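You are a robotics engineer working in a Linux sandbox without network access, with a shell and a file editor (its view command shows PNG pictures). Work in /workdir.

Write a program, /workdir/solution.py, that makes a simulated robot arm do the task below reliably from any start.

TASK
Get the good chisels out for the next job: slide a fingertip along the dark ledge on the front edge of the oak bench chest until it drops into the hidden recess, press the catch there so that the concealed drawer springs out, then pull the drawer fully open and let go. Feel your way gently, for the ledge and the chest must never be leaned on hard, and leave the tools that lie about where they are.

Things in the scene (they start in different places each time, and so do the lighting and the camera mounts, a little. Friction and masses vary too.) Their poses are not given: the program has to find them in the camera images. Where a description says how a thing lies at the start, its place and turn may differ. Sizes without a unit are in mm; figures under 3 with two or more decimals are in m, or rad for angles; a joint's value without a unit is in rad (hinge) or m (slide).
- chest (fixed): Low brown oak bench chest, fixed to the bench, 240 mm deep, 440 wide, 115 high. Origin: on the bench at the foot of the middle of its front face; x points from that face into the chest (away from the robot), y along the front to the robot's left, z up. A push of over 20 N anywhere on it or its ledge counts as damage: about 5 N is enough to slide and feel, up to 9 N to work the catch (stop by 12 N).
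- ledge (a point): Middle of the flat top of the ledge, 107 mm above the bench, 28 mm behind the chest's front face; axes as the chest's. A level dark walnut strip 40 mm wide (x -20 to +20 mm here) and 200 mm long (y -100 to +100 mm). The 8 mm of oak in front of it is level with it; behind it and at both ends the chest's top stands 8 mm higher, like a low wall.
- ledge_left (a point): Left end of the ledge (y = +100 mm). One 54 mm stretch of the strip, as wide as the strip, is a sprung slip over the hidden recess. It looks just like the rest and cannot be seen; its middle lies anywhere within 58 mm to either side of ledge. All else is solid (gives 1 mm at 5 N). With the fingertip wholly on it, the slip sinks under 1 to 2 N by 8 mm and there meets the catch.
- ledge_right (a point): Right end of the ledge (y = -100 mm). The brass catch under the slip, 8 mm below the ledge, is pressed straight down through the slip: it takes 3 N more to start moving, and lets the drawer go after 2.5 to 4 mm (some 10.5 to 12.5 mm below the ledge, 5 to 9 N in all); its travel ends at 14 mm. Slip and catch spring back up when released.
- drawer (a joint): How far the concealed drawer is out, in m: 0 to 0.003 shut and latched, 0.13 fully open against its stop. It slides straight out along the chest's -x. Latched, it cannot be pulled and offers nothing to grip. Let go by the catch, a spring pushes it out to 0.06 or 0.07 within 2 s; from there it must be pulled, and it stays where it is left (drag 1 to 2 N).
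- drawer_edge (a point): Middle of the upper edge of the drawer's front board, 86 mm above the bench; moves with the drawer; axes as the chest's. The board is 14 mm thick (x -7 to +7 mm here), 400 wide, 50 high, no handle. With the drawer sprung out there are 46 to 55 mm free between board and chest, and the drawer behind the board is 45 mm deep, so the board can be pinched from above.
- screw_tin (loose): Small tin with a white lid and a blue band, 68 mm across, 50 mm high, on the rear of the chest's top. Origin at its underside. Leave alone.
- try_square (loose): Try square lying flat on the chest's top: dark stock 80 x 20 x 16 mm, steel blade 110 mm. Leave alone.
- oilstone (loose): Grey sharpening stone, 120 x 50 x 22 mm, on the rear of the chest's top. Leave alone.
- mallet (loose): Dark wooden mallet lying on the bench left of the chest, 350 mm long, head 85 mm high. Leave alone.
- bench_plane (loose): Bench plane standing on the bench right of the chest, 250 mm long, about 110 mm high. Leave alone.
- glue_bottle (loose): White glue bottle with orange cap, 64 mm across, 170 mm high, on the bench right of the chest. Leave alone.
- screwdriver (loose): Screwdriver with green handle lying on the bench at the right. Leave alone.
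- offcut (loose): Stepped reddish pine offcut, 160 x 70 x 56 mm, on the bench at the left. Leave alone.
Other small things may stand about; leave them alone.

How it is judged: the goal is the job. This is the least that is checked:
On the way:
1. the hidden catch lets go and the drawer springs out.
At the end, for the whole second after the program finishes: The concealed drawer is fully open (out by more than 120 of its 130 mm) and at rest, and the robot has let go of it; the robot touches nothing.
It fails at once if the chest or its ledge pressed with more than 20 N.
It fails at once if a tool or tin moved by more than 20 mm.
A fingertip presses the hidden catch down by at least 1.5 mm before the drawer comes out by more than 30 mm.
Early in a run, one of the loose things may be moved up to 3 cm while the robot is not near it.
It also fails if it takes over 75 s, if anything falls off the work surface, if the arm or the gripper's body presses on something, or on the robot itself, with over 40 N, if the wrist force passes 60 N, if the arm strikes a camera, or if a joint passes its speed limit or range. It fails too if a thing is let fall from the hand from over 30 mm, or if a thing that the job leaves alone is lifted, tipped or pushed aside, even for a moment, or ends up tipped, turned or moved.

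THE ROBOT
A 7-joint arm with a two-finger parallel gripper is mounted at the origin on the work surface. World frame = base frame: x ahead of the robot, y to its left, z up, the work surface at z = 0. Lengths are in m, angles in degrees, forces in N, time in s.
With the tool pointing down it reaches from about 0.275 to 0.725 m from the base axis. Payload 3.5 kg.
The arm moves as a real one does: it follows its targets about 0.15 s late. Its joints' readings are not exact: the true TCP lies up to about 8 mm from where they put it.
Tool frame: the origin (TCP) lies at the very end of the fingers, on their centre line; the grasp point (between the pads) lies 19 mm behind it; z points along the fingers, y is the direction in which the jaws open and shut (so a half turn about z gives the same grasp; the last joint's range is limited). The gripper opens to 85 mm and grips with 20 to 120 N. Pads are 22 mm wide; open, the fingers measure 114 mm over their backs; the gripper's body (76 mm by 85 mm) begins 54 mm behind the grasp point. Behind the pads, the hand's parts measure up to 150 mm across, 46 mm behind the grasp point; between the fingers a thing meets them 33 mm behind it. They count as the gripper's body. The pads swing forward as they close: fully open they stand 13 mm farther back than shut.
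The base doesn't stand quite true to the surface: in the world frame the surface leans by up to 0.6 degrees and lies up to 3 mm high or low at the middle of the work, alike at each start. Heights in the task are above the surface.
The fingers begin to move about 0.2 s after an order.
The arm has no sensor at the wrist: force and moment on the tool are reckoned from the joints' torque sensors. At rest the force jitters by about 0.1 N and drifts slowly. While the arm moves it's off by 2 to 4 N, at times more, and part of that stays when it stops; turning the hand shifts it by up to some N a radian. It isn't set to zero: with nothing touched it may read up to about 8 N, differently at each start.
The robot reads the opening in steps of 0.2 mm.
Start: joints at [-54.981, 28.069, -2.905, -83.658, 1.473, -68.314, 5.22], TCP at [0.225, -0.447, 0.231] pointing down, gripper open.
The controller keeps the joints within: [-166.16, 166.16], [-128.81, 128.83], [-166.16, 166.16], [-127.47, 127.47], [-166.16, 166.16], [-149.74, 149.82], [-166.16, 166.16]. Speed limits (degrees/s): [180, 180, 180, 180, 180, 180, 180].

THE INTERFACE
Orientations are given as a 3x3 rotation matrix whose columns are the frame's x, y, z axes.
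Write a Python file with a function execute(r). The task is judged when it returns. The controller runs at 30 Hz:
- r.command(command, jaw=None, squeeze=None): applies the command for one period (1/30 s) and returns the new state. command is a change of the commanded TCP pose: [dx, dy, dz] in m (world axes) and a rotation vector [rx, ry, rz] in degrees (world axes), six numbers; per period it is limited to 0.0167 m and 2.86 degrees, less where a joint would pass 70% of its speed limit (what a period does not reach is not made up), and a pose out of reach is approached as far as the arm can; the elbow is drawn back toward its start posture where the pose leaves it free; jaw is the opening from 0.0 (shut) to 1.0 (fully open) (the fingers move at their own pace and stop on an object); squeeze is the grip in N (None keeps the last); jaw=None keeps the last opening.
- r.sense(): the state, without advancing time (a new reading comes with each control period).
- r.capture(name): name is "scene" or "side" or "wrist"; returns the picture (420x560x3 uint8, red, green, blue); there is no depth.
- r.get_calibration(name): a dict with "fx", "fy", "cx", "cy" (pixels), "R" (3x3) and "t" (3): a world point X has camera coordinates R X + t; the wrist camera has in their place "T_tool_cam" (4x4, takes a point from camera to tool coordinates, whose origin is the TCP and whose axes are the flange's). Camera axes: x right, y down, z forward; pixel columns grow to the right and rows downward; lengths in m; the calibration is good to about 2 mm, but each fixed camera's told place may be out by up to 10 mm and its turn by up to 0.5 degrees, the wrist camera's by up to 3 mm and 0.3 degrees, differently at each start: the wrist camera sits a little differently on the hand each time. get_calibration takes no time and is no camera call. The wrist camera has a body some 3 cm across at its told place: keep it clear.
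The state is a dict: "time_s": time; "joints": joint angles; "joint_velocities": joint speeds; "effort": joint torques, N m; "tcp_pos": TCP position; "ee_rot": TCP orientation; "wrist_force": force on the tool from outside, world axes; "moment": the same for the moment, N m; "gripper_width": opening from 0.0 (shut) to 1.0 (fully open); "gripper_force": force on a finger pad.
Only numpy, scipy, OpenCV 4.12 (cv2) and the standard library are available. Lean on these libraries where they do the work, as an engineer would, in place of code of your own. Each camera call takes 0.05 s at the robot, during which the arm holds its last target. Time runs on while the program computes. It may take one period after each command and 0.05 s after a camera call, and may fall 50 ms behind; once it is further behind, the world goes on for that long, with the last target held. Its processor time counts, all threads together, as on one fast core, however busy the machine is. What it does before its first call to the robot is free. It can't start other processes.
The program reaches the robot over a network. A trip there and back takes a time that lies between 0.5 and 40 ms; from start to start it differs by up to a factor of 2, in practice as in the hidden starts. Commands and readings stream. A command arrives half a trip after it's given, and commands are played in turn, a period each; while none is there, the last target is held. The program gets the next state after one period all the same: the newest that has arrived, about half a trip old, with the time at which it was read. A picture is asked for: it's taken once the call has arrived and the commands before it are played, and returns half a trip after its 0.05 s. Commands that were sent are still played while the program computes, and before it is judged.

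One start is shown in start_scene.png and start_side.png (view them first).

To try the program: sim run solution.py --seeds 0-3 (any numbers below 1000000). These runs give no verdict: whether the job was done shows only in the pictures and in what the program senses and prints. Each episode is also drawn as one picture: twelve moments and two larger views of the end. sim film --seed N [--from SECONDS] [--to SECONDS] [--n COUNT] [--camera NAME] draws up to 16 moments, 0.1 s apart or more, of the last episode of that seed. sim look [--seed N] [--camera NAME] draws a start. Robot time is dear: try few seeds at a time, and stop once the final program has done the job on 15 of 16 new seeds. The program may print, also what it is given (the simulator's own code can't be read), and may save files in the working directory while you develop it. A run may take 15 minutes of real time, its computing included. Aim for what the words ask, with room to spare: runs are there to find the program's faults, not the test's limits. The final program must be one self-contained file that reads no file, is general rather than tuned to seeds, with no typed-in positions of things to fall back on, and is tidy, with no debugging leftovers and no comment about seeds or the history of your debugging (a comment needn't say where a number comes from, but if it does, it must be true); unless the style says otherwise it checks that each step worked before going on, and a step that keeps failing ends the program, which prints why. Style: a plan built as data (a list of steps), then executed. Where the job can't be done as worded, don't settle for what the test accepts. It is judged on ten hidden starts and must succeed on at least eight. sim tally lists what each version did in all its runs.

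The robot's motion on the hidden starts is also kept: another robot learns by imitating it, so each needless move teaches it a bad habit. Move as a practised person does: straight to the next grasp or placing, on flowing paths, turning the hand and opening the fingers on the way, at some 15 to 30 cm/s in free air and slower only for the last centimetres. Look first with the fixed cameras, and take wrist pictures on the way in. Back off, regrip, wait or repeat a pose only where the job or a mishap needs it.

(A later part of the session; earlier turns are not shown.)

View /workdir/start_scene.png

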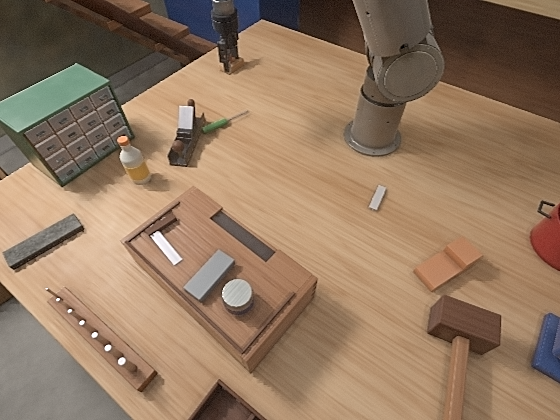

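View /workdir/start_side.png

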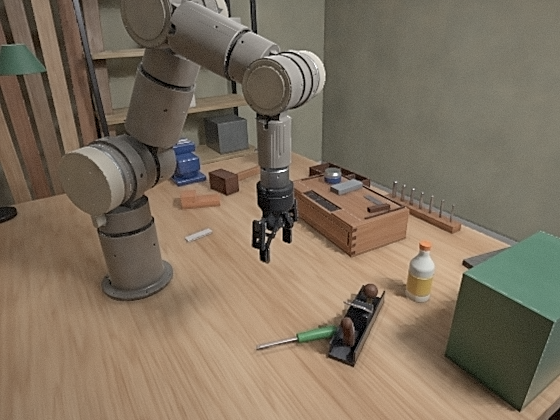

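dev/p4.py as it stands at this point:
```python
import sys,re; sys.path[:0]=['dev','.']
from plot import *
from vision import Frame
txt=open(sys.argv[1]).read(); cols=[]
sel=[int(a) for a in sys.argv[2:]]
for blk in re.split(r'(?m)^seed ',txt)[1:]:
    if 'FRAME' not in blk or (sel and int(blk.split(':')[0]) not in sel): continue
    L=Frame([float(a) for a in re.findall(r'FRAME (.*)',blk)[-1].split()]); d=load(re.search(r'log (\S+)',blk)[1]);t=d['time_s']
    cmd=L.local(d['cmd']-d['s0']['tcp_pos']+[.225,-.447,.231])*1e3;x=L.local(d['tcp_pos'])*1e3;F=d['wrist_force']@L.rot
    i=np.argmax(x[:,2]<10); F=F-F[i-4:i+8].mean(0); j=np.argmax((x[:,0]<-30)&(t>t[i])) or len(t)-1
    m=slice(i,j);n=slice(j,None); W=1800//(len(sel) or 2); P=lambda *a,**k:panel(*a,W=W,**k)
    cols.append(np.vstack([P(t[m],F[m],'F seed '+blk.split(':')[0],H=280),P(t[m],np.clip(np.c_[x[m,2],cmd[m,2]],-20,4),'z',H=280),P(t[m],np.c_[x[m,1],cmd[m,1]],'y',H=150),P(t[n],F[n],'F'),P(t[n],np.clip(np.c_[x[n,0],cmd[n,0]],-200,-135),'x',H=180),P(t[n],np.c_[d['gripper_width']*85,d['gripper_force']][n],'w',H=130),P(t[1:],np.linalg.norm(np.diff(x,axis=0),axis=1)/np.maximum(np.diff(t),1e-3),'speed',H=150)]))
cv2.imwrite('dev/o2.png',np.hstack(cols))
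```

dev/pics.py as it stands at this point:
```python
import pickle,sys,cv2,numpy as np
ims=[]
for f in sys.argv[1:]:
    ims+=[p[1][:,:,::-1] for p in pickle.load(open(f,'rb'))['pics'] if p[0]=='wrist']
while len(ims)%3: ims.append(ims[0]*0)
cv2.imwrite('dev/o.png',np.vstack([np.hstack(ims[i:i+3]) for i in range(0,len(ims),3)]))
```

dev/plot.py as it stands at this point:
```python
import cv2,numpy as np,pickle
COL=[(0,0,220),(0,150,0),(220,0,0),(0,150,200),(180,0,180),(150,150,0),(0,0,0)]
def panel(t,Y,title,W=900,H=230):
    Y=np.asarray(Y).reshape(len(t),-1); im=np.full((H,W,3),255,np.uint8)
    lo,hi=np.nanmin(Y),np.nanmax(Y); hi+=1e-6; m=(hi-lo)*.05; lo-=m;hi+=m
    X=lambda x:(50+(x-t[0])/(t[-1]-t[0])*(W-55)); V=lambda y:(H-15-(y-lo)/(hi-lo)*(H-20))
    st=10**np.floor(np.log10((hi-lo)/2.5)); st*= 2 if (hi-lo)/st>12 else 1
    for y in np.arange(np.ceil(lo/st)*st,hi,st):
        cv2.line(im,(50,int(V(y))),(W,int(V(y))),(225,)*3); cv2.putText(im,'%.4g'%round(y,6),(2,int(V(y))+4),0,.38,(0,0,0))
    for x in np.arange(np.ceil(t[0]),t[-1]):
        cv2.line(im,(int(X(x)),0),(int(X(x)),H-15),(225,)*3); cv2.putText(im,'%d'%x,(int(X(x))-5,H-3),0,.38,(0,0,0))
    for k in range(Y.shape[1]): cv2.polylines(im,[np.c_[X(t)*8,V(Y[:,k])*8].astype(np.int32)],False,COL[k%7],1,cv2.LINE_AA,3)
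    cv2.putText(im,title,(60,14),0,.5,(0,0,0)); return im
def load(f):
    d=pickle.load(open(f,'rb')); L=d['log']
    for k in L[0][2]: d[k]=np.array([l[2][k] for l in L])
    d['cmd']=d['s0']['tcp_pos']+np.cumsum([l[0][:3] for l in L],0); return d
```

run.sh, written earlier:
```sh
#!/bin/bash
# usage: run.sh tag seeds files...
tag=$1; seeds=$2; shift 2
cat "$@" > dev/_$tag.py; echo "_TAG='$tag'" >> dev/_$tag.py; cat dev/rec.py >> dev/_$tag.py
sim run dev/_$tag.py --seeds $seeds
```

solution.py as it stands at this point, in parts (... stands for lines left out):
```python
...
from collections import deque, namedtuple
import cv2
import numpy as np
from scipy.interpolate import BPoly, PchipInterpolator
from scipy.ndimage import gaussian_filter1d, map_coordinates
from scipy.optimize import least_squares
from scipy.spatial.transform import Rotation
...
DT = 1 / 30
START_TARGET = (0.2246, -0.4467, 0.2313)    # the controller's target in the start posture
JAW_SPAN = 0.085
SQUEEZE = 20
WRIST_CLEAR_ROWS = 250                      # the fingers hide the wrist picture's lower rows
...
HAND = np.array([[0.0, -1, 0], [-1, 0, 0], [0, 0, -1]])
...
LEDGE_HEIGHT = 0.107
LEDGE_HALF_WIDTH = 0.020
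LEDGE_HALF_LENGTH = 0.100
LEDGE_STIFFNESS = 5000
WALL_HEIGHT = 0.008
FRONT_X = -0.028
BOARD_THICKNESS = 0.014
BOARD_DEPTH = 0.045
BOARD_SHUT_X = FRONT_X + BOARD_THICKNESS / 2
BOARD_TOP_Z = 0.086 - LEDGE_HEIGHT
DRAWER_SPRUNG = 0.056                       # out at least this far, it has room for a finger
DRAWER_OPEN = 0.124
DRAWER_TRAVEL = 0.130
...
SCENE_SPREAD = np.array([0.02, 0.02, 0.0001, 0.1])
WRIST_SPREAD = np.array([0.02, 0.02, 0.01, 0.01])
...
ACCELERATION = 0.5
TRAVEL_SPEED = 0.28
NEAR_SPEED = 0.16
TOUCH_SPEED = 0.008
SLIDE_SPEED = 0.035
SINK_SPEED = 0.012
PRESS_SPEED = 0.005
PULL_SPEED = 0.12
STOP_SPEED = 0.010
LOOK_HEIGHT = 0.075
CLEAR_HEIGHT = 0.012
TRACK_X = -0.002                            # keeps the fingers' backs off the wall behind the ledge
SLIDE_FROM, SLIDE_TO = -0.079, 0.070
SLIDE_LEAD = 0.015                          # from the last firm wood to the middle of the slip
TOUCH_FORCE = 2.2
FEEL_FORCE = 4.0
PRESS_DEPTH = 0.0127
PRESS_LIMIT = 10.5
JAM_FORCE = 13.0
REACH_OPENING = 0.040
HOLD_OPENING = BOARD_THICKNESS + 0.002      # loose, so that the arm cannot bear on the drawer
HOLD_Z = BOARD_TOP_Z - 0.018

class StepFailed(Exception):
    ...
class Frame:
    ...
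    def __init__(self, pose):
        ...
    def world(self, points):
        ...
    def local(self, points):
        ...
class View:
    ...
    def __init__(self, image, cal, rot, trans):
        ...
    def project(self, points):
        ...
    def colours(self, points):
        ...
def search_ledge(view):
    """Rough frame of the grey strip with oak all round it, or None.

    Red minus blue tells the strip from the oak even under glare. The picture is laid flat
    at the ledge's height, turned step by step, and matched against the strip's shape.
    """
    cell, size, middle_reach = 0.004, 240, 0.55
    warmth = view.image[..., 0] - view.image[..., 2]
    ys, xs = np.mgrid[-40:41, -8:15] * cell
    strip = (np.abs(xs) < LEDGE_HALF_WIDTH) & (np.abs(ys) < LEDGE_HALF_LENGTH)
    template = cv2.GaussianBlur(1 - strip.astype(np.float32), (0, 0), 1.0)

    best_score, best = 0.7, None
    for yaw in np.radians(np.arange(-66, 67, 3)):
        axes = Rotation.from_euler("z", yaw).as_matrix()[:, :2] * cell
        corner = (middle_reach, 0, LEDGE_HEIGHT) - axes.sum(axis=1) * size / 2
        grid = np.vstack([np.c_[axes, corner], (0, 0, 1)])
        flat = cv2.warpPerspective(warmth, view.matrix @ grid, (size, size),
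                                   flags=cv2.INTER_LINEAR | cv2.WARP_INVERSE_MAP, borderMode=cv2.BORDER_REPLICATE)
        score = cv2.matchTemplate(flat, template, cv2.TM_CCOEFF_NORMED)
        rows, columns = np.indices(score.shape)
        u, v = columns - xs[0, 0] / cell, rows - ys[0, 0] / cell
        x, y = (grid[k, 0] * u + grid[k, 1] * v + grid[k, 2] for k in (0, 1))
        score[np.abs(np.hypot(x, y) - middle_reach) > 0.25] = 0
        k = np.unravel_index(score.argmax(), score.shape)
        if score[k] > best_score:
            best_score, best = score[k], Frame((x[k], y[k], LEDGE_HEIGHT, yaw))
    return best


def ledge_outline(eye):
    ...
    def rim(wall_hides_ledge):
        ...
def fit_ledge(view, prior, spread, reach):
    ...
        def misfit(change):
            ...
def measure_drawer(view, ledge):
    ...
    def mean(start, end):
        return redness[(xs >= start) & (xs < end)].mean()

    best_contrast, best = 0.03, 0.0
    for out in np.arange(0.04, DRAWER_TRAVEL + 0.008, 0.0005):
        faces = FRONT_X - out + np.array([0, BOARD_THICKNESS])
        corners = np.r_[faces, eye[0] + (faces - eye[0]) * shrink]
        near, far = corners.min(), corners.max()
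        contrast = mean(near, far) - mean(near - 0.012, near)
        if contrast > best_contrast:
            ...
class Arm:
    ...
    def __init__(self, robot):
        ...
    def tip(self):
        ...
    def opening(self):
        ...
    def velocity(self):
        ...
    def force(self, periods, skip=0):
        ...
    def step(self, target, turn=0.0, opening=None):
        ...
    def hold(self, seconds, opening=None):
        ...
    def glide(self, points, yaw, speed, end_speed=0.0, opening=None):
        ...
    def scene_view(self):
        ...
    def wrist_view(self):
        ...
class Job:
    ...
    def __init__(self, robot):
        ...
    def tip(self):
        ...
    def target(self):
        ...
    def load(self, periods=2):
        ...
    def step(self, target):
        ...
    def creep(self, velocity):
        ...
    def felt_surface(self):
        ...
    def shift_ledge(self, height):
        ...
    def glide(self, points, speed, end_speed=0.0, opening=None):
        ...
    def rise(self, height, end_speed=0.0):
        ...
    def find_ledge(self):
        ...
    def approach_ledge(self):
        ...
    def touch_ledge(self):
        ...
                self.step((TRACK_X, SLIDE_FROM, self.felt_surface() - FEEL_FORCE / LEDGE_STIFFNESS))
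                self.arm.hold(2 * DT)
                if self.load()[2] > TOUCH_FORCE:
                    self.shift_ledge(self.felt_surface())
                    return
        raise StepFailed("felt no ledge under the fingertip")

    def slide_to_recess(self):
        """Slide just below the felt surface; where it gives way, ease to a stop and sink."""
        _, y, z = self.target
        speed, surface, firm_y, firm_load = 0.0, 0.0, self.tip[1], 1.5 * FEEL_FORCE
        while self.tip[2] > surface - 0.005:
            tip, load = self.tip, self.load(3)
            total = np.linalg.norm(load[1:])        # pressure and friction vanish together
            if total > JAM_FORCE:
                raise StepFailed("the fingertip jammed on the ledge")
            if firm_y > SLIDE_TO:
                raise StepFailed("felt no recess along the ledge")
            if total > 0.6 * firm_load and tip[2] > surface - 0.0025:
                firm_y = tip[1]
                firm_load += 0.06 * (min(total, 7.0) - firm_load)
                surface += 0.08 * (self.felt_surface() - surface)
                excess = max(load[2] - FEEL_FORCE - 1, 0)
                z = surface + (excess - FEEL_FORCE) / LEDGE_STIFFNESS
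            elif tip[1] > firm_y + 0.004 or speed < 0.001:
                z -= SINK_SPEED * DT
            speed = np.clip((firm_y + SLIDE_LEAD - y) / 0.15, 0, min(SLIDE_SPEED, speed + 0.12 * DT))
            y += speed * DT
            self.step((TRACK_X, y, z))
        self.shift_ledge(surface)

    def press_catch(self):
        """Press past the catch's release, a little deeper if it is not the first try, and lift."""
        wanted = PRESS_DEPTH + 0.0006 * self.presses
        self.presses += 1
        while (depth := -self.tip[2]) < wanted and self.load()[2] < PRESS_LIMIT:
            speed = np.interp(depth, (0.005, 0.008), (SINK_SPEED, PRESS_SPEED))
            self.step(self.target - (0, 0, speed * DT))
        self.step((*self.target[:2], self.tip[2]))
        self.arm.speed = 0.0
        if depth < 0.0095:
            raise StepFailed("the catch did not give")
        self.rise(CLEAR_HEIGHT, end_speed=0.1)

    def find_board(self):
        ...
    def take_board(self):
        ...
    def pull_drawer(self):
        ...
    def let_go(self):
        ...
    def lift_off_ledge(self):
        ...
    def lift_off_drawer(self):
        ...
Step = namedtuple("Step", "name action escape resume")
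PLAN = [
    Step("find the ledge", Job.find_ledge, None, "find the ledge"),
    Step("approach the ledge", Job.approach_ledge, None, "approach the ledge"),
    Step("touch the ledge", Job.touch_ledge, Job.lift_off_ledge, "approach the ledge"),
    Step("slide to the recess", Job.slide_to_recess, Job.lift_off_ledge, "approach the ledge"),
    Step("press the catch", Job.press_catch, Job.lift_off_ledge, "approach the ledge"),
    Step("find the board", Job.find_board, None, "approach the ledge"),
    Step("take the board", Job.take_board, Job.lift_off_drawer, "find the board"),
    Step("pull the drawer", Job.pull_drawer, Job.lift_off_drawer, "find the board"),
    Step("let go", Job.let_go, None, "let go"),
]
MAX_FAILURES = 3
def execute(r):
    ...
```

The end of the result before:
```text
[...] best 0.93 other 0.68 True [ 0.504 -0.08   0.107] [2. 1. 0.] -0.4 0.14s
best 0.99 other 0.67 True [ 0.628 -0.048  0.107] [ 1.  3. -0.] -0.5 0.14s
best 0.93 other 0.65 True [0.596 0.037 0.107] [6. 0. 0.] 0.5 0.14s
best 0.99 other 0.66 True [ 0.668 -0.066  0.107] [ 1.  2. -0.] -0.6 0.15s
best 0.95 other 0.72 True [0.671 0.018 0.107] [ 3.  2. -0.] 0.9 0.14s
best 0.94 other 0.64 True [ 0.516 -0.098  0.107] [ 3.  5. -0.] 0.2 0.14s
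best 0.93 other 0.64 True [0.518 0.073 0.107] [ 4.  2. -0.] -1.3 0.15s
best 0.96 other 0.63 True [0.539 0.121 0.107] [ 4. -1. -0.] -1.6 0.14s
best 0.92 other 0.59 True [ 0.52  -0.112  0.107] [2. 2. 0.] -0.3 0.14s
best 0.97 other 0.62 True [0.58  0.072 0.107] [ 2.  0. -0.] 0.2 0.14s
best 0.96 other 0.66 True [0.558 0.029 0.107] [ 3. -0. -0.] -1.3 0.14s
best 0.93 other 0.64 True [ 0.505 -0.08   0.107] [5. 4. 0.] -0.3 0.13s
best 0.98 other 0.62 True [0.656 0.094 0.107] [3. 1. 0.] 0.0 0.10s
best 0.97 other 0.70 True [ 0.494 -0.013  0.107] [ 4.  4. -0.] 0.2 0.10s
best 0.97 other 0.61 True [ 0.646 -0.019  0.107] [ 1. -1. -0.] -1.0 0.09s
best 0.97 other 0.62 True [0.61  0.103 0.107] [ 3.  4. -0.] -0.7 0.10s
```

```bash
cd /workdir; sed -i 's/best_score, best = 0.7, None/best_score, best = 0.78, None/' solution.py; dev/run.sh v3 5-10 solution.py dev/trace.py > dev/out.txt; grep -v "find the board\|let go\|log \|drawn" dev/out.txt; python3 dev/p4.py dev/out.txt 5 6 7 8 9 10;  python3 dev/pics.py dev/logs/v3_*
```

View /workdir/dev/o2.png

View /workdir/dev/o.png

```text
seed 5: ran (13.77 s, 0.12 s of it while the program computed)
  peaks (forces smoothed over 0.04 s; joint_speed as a share of its limit): {'wrist_N': 11.47, 'joint_speed': 0.36}
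  printed:
    FRAME 0.5150025657178263 0.1606856147994482 0.10430399675158251 -0.26321441974104187
    touch the ledge      2.88 tip [ -1.9 -79.   -0.9] z 106.2 load [ 0.2 -0.2  4.6] drawer 0.0
    slide to the recess  4.80 tip [ -2.4 -51.8  -5.4] z 106.0 load [-0.3 -1.1  0.1] drawer 0.0
    press the catch      6.17 tip [ -2.7 -51.5  -7.2] z 106.0 load [ 2.9  1.1 -0.3] drawer 0.0
    take the board       7.70 tip [-87.    0.2 -38.7] z 106.0 load [-0.3 -0.9  1.2] drawer 66.0
    pull the drawer      9.44 tip [-150.6    0.2  -38.9] z 106.0 load [ 5.1 -0.2 -4. ] drawer 129.6
    Done: the drawer met its stop at about 130 mm.
seed 6: ran (15.5 s, 0.08 s of it while the program computed)
  peaks (forces smoothed over 0.04 s; joint_speed as a share of its limit): {'wrist_N': 10.81, 'joint_speed': 0.29}
  printed:
    FRAME 0.5516746020392546 0.023788360243638687 0.10943498768751306 -0.014283339397602781
    touch the ledge      2.54 tip [ -1.9 -79.1  -1. ] z 106.6 load [-2.  -0.8  4.9] drawer 0.0
    slide to the recess  4.72 tip [-1.7 19.4 -5.1] z 106.4 load [-1.8 -1.   1.7] drawer 0.0
    press the catch      8.05 tip [-3.8 19.6 -7.1] z 106.4 load [3.7 0.2 2.6] drawer 0.0
    take the board       9.55 tip [-88.4  -0.4 -38.5] z 106.4 load [ 0.6 -0.5 -0.6] drawer 67.5
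    pull the drawer      11.22 tip [-1.503e+02  1.000e-01 -3.900e+01] z 106.4 load [ 6.  -1.2 -7.2] drawer 129.3
    Done: the drawer met its stop at about 129 mm.
seed 7: ran (16.05 s, 0.08 s of it while the program computed)
  peaks (forces smoothed over 0.04 s; joint_speed as a share of its limit): {'wrist_N': 10.14, 'joint_speed': 0.25}
  printed:
    FRAME 0.6304650464365794 0.03380679428865051 0.10756531961798148 0.1653173185568441
    touch the ledge      2.78 tip [ -2.  -79.4  -1. ] z 106.6 load [0.2 2.5 4.8] drawer 0.0
    slide to the recess  4.72 tip [-1.5 32.6 -5.1] z 106.2 load [ 0.5 -2.7  1. ] drawer 0.0
    press the catch      8.53 tip [-3.5 33.  -8. ] z 106.2 load [5.2 0.3 2.6] drawer 0.0
    take the board       9.96 tip [-86.8  -0.  -38.5] z 106.2 load [ 1.  -2.2 -0.5] drawer 66.0
    pull the drawer      11.63 tip [-151.8    0.   -39. ] z 106.2 load [ 3.4 -2.1 -4.5] drawer 130.7
    Done: the drawer met its stop at about 131 mm.
seed 8: ran (15.07 s, 0.09 s of it while the program computed)
  peaks (forces smoothed over 0.04 s; joint_speed as a share of its limit): {'wrist_N': 8.42, 'joint_speed': 0.22}
  printed:
    FRAME 0.5980462547098907 -0.014956284336789256 0.10661134353306399 0.30364227941463856
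    touch the ledge      2.66 tip [ -2.  -79.1  -1. ] z 106.7 load [-0.3  0.4  5.2] drawer 0.0
    slide to the recess  4.53 tip [-1.6  5.7 -5.3] z 106.3 load [-0.5 -1.9  2.4] drawer 0.0
    press the catch      7.57 tip [-3.5  6.7 -7.9] z 106.3 load [ 4.2 -1.   2. ] drawer 0.0
    take the board       8.93 tip [-86.9  -0.  -38.5] z 106.3 load [-0.3 -0.2 -0. ] drawer 66.0
    pull the drawer      10.57 tip [-152.6   -0.2  -39. ] z 106.3 load [ 3.2 -1.2 -3.6] drawer 131.5
    Done: the drawer met its stop at about 132 mm.
seed 9: ran (16.47 s, 0.07 s of it while the program computed)
  peaks (forces smoothed over 0.04 s; joint_speed as a share of its limit): {'wrist_N': 9.76, 'joint_speed': 0.24}
  printed:
    FRAME 0.5944477785716803 0.057136378895998235 0.105091748514308 0.20185930115683232
    touch the ledge      2.77 tip [ -2.  -79.1  -1.1] z 106.8 load [-1.9 -1.   5.5] drawer 0.0
    slide to the recess  4.66 tip [-1.4 44.5 -5.1] z 105.7 load [ 0.1 -2.4  0.7] drawer 0.0
    press the catch      9.06 tip [-3.3 44.8 -8.5] z 105.7 load [ 4. -0.  2.] drawer 0.0
    take the board       10.49 tip [-85.9  -0.3 -38.5] z 105.7 load [ 0.1  0.1 -0.1] drawer 65.0
    pull the drawer      12.21 tip [-149.9    0.   -39. ] z 105.7 load [ 3.7  0.2 -4.4] drawer 128.9
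    Done: the drawer met its stop at about 129 mm.
seed 10: ran (17.09 s, 0.08 s of it while the program computed)
  peaks (forces smoothed over 0.04 s; joint_speed as a share of its limit): {'wrist_N': 10.25, 'joint_speed': 0.33}
  printed:
    FRAME 0.6821516976494256 -0.1265713983224291 0.10602634995878768 -0.09706840472945662
    touch the ledge      2.55 tip [ -2.  -79.1  -1. ] z 106.9 load [-1.4  0.6  5.2] drawer 0.0
    slide to the recess  4.42 tip [-1.5 55.9 -5.5] z 106.3 load [ 0.1 -2.1 -1.4] drawer 0.0
    press the catch      9.32 tip [-3.5 56.1 -8.4] z 106.3 load [ 3.6 -0.   2.2] drawer 0.0
    take the board       10.72 tip [-83.8  -0.  -38.5] z 106.3 load [ 0.6 -1.5  0.6] drawer 63.0
    pull the drawer      12.47 tip [-1.535e+02  1.000e-01 -3.900e+01] z 106.3 load [ 2.4  0.8 -5.3] drawer 132.5
    Done: the drawer met its stop at about 133 mm.
6 run
```

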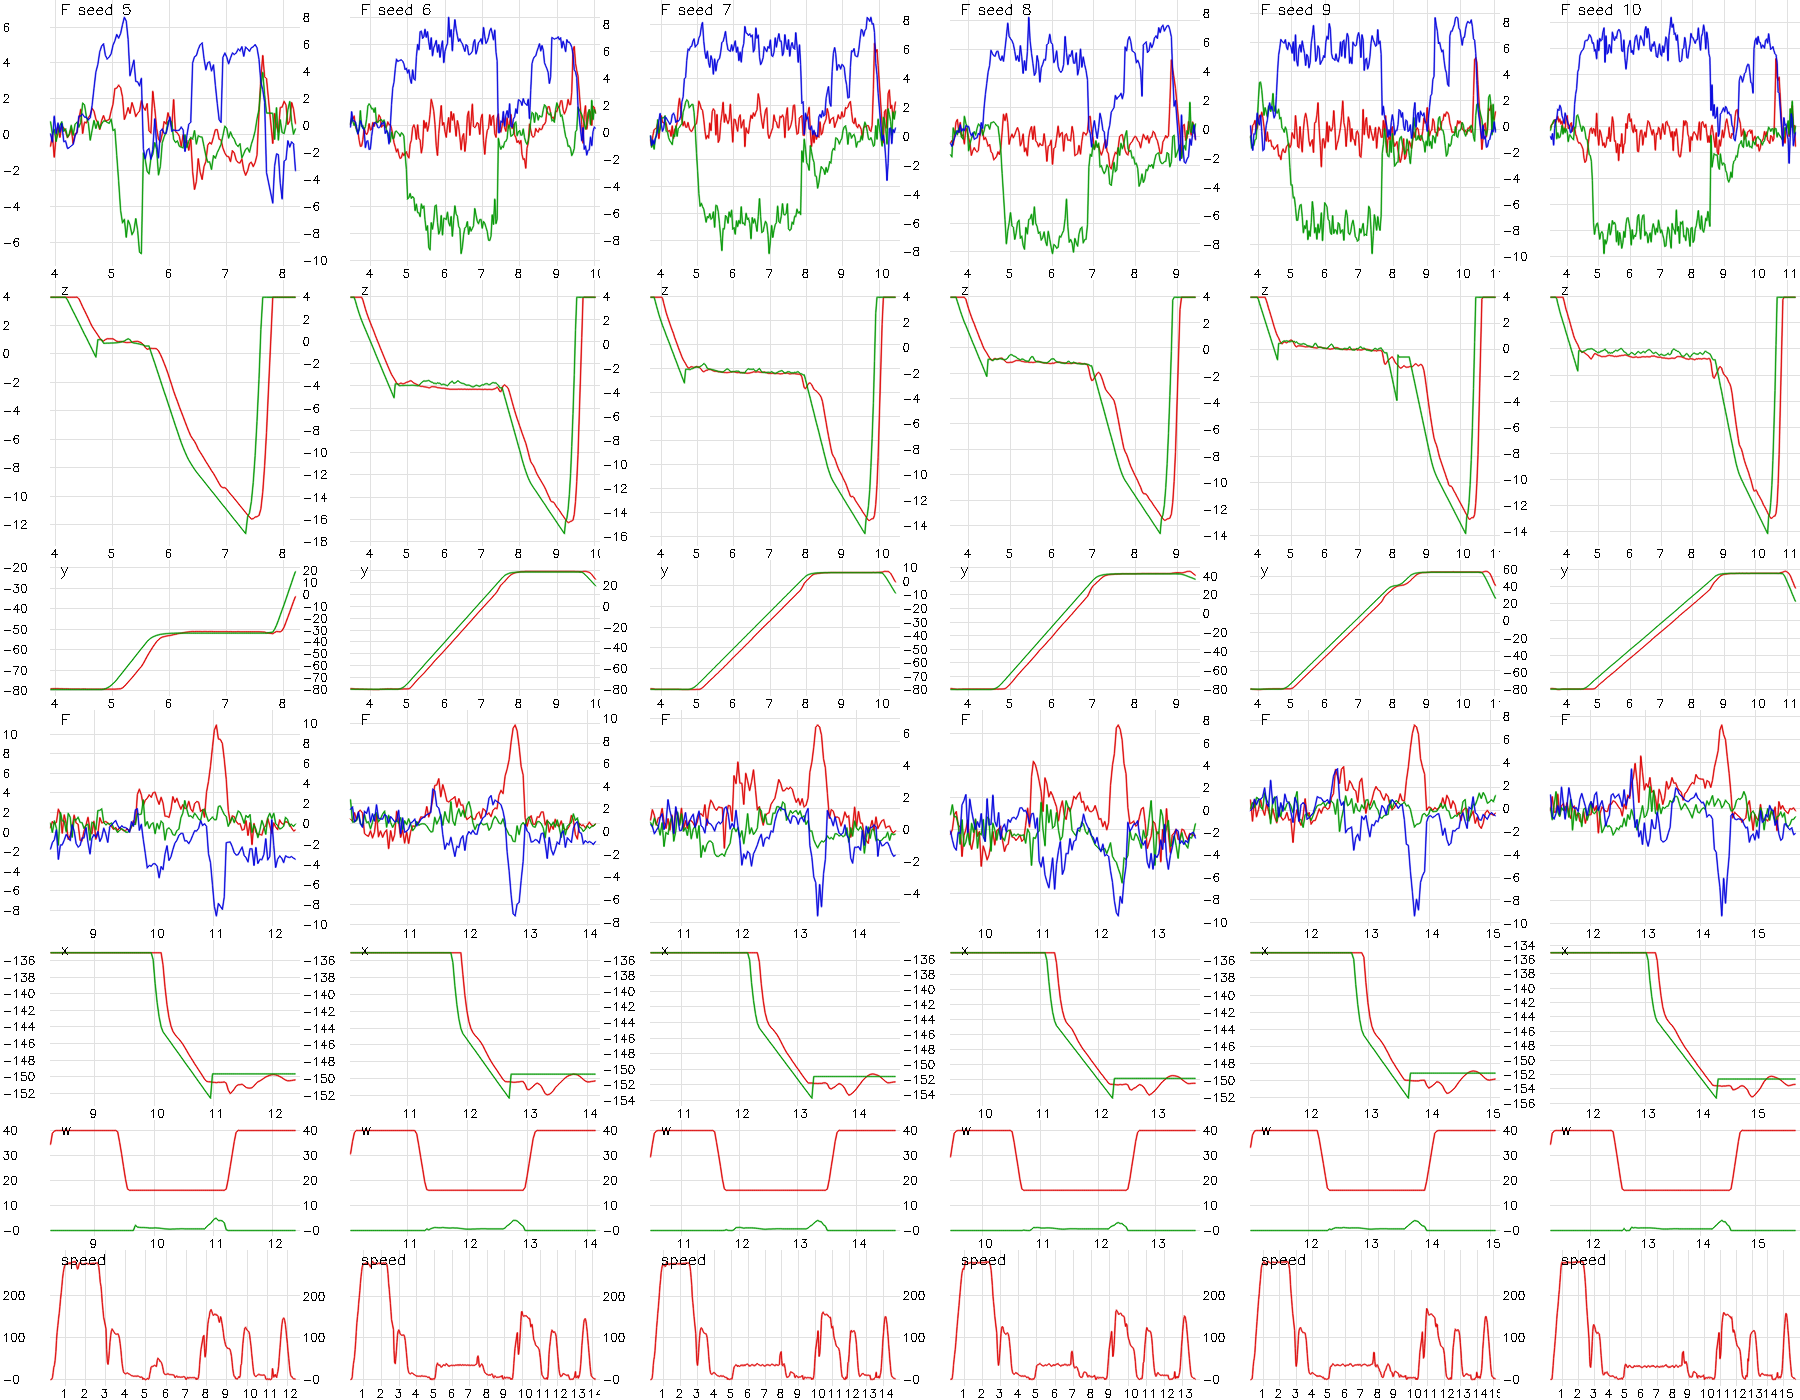

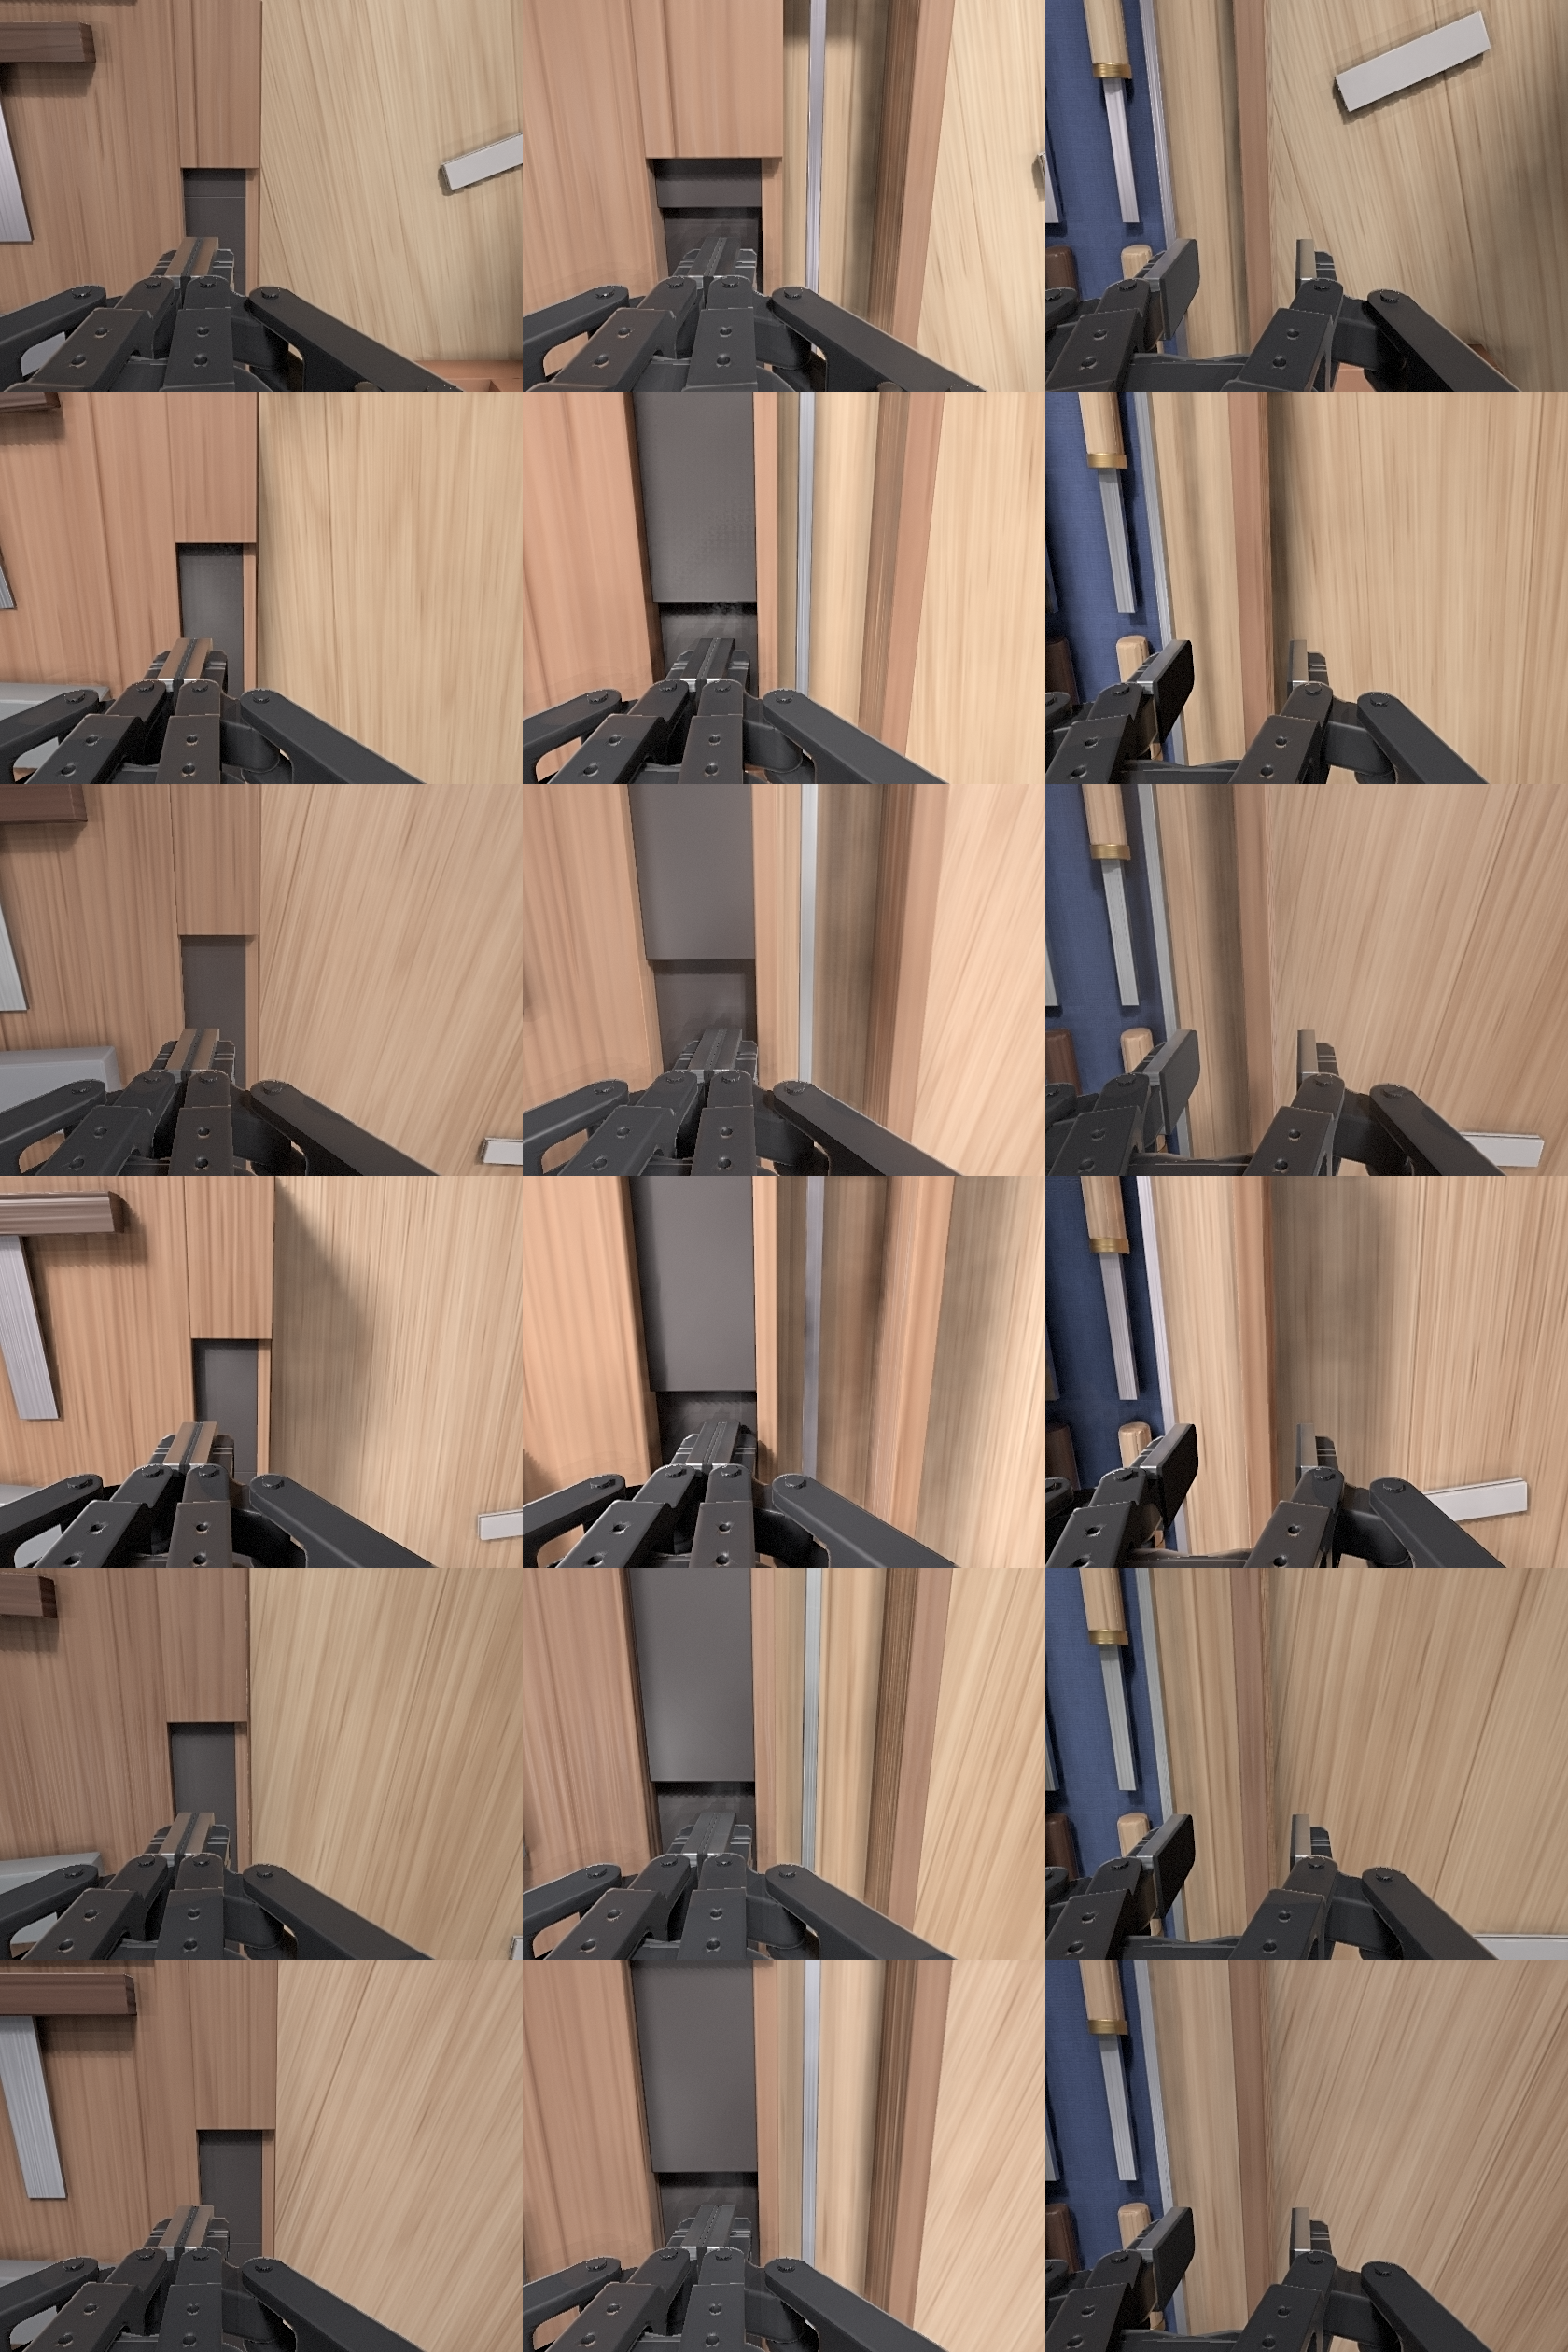

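```bash
cd /workdir; python3 - <<'E'
s=open('solution.py').read()
def rep(a,b):
    global s
    assert s.count(a)==1,a
    s=s.replace(a,b)
rep("FEEL_FORCE = 4.0\n","FEEL_FORCE = 3.4\nFIRM_FORCE = 4.0                            # more than the slip can bear\n")
a=s.index("    def slide_to_recess(");b=s.index("    def press_catch(")
s=s[:a]+'''    def slide_to_recess(self):
        """Slide just below the felt surface; where it gives way, ease to a stop and sink."""
        _, y, z = self.target
        speed, surface, sinking = 0.0, 0.0, False
        firm_y, usual_total = self.tip[1], 1.7 * FEEL_FORCE
        while self.tip[2] > surface - 0.005:
            tip, load = self.tip, self.load(3)
            total = np.linalg.norm(load[1:])        # pressure and friction vanish together
            if total > JAM_FORCE:
                raise StepFailed("the fingertip jammed on the ledge")
            if firm_y > SLIDE_TO:
                raise StepFailed("felt no recess along the ledge")
            firm = load[2] > FIRM_FORCE if sinking else total > 0.6 * usual_total
            if firm and (load[2] > FIRM_FORCE or tip[2] > surface - 0.0025):
                firm_y, sinking = tip[1], False
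                usual_total += 0.06 * (min(total, 7.0) - usual_total)
                surface += 0.08 * (self.felt_surface() - surface)
                excess = max(load[2] - FIRM_FORCE, 0)
                z = surface + (excess - FEEL_FORCE) / LEDGE_STIFFNESS
            elif tip[1] > firm_y + 0.004 or y > firm_y + SLIDE_LEAD - 0.001:
                sinking = True
                z -= SINK_SPEED * DT
            speed = np.clip((firm_y + SLIDE_LEAD - y) / 0.15, 0, min(SLIDE_SPEED, speed + 0.12 * DT))
            y += speed * DT
            self.step((TRACK_X, y, z))
        self.shift_ledge(surface)

'''+s[b:]
rep("if firm and (load[2] > FIRM_FORCE or tip[2] > surface - 0.0025):","if firm and tip[2] > surface - 0.003:")
open('solution.py','w').write(s)
E
cat > dev/t6.py <<'E'
import sys,re,glob; sys.path[:0]=['dev','.']
from plot import *
src=open('solution.py').read().replace("        if contrast > best_contrast:","        SC.append((out,contrast))\n        if contrast > best_contrast:")
SC=[];exec(src)
def view(d,p,al=.5):
    n,im,a,b,k=p;c=d['cal']['wrist'];T=np.eye(4);T[:3,:3]=b['ee_rot'];T[:3,3]=a['tcp_pos']*(1-al)+al*b['tcp_pos'];T=np.linalg.inv(T@c['T_tool_cam'])
    return View(im[:250],c,T[:3,:3],T[:3,3])
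for f in sorted(glob.glob('dev/logs/[ve][2-9]_*')):
    d=load(f);c=d['cal']['scene'];v=View(d['pics'][0][1],c,c['R'],c['t']);L0=fit_ledge(v,search_ledge(v),SCENE_SPREAD,.012)
    w=view(d,d['pics'][1]);L=fit_ledge(w,L0,WRIST_SPREAD,.028)
    dev=[]
    for dx,dy in ((.012,.012),(-.012,.012),(.012,-.012),(-.012,-.012),(.022,.022),(-.022,-.022),(.022,-.022),(-.022,.022)):
        M=fit_ledge(w,Frame(np.r_[L.world([dx,dy,0])[:2],.107,L0.yaw]),WRIST_SPREAD,.028)
        dev.append(-1 if M is None else round(np.linalg.norm((M.origin-L.origin)[:2])*1e3,1))
    o='%s corr %s dyaw %.1f dev %s'%(f[9:-4],np.round(L0.local(L.world([0,-.08,0]))*1e3+[0,80,0]),np.degrees(L.yaw-L0.yaw),max(dev) if min(dev)>=0 else dev)
    L=Frame([*L.origin[:2],.1065,L.yaw])
    for p in (d['pics'][2],d['pics'][-1]):
        SC.clear();m=measure_drawer(view(d,p),L);S=np.array(SC);o+=' | %.1f c %.3f other %.3f'%(m*1e3,np.nanmax(S[:,1]),np.nanmax(S[abs(S[:,0]-m)>.011,1]))
    print(o)
E
python3 dev/t6.py
cat > dev/fault.py <<'E'

_pc=Job.press_catch; _tb=Job.take_board
def _press(job):
    global PRESS_DEPTH
    PRESS_DEPTH=0.0096 if job.presses==0 else 0.0127
    _pc(job)
_n=[0]
def _take(job):
    global HOLD_Z,DRAWER_OPEN
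    _n[0]+=1
    HOLD_Z=BOARD_TOP_Z+0.006 if _n[0]==1 else BOARD_TOP_Z-0.018
    _tb(job)
PLAN=[s._replace(action={'press the catch':_press,'take the board':_take}.get(s.name,s.action)) for s in PLAN]
E
dev/run.sh f1 9 solution.py dev/fault.py dev/trace.py
```

```text
e2_46346 corr [-9. -8.  0.] dyaw 0.2 dev 0.2 | 0.0 c 0.009 other 0.009 | 57.5 c 0.059 other 0.014
e2_72920 corr [ 7. -5.  2.] dyaw 0.5 dev 0.2 | 0.0 c 0.002 other 0.002 | 57.0 c 0.035 other 0.010
e3_46346 corr [-8. -9.  1.] dyaw 0.3 dev 0.1 | 66.5 c 0.093 other 0.057 | 131.5 c 0.067 other -0.013
e3_72920 corr [ 7. -5.  1.] dyaw 0.1 dev 0.2 | 65.0 c 0.101 other 0.039 | 130.5 c 0.067 other 0.008
v2_40777 corr [ -5. -11.   1.] dyaw -0.2 dev 0.1 | 66.0 c 0.072 other 0.042 | 136.0 c 0.058 other 0.017
v2_52750 corr [ 4. -7. -4.] dyaw 0.2 dev 0.1 | 65.0 c 0.082 other 0.044 | 130.0 c 0.058 other -0.004
v2_61011 corr [  9. -15.   1.] dyaw -0.7 dev 0.1 | 65.5 c 0.069 other 0.047 | 131.0 c 0.084 other 0.018
v3_19898 corr [ 1. -5. -3.] dyaw -0.1 dev 0.1 | 66.0 c 0.129 other 0.074 | 128.5 c 0.094 other 0.017
v3_40406 corr [  1. -15.  -1.] dyaw 0.4 dev 0.1 | 63.0 c 0.096 other 0.057 | 133.0 c 0.080 other 0.004
v3_65095 corr [ -0. -15.  -2.] dyaw -0.2 dev 0.2 | 64.5 c 0.093 other 0.048 | 127.5 c 0.045 other -0.002
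v3_77120 corr [-7. -9.  2.] dyaw -0.0 dev 0.3 | 67.5 c 0.059 other 0.047 | 131.0 c 0.083 other 0.025
v3_77507 corr [  6. -13.   1.] dyaw 0.6 dev 0.2 | 66.0 c 0.087 other 0.045 | 129.5 c 0.058 other -0.002
v3_9588 corr [-11.  -3.  -0.] dyaw 0.1 dev 0.1 | 66.0 c 0.101 other 0.055 | 130.0 c 0.077 other 0.002
seed 9: ran (30.67 s, 0.13 s of it while the program computed)
  peaks (forces smoothed over 0.04 s; joint_speed as a share of its limit): {'wrist_N': 10.88, 'joint_speed': 0.24}
  printed:
    FRAME 0.5944545554196586 0.057079245130743694 0.1050321556868528 0.20194998413034515
    touch the ledge      2.83 tip [ -2.  -79.1  -1.1] z 106.7 load [-1.1 -1.8  5.3] drawer 0.0
    slide to the recess  4.72 tip [-1.6 29.4 -5.2] z 106.2 load [-1.3 -2.5  0.7] drawer 0.0
    press the catch      8.38 tip [-5.  29.9 -7.8] z 106.2 load [ 1.1 -0.9  1. ] drawer 0.0
    find the board       9.18 tip [-1.8 29.7 12.3] z 106.2 load [-0.7 -0.7 -0.4] drawer 0.0
    Could not find the board: the drawer did not spring out.
    FRAME 0.5932690963405386 0.05674092516182411 0.10444941312704127 0.20661481849825858
    touch the ledge      12.45 tip [ -1.9 -78.9  -0.8] z 106.2 load [0.1 1.5 4.1] drawer 0.0
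    slide to the recess  14.37 tip [-1.6 29.8 -5.4] z 106.2 load [ 0.  -0.4  1.7] drawer 0.0
    press the catch      18.13 tip [-3.2 30.3 -8.8] z 106.2 load [5.2 1.3 3.2] drawer 0.0
    find the board       19.70 tip [-3.2 30.3 -8.8] z 106.2 load [5.2 1.3 3.2] drawer 63.5
    take the board       19.70 tip [-83.8  -0.7 -13.7] z 106.2 load [ 0.2 -0.3 -0.9] drawer 63.5
    pull the drawer      21.05 tip [-161.3   -0.   -15. ] z 106.2 load [ 1.  -1.  -0.3] drawer 63.5
    Could not pull the drawer: felt no stop, so the fingers missed the board.
    find the board       24.78 tip [-162.9    0.2   29.4] z 106.2 load [ 0.5 -0.7  0.4] drawer 66.5
    take the board       24.78 tip [-87.2  -0.2 -38.5] z 106.2 load [ 1.   1.  -0.8] drawer 66.5
    pull the drawer      26.50 tip [-148.8    0.   -39. ] z 106.2 load [ 4.4 -2.  -5.7] drawer 127.7
    let go               27.87 tip [-147.6    0.2   12.5] z 106.2 load [-2.7 -0.8 -1.8] drawer 127.7
    Done: the drawer met its stop at about 128 mm.
    log /workdir/dev/logs/f1_65095.pkl
seed 9 drawn, picture: /workdir/pics/film_51_9.png
1 run
```

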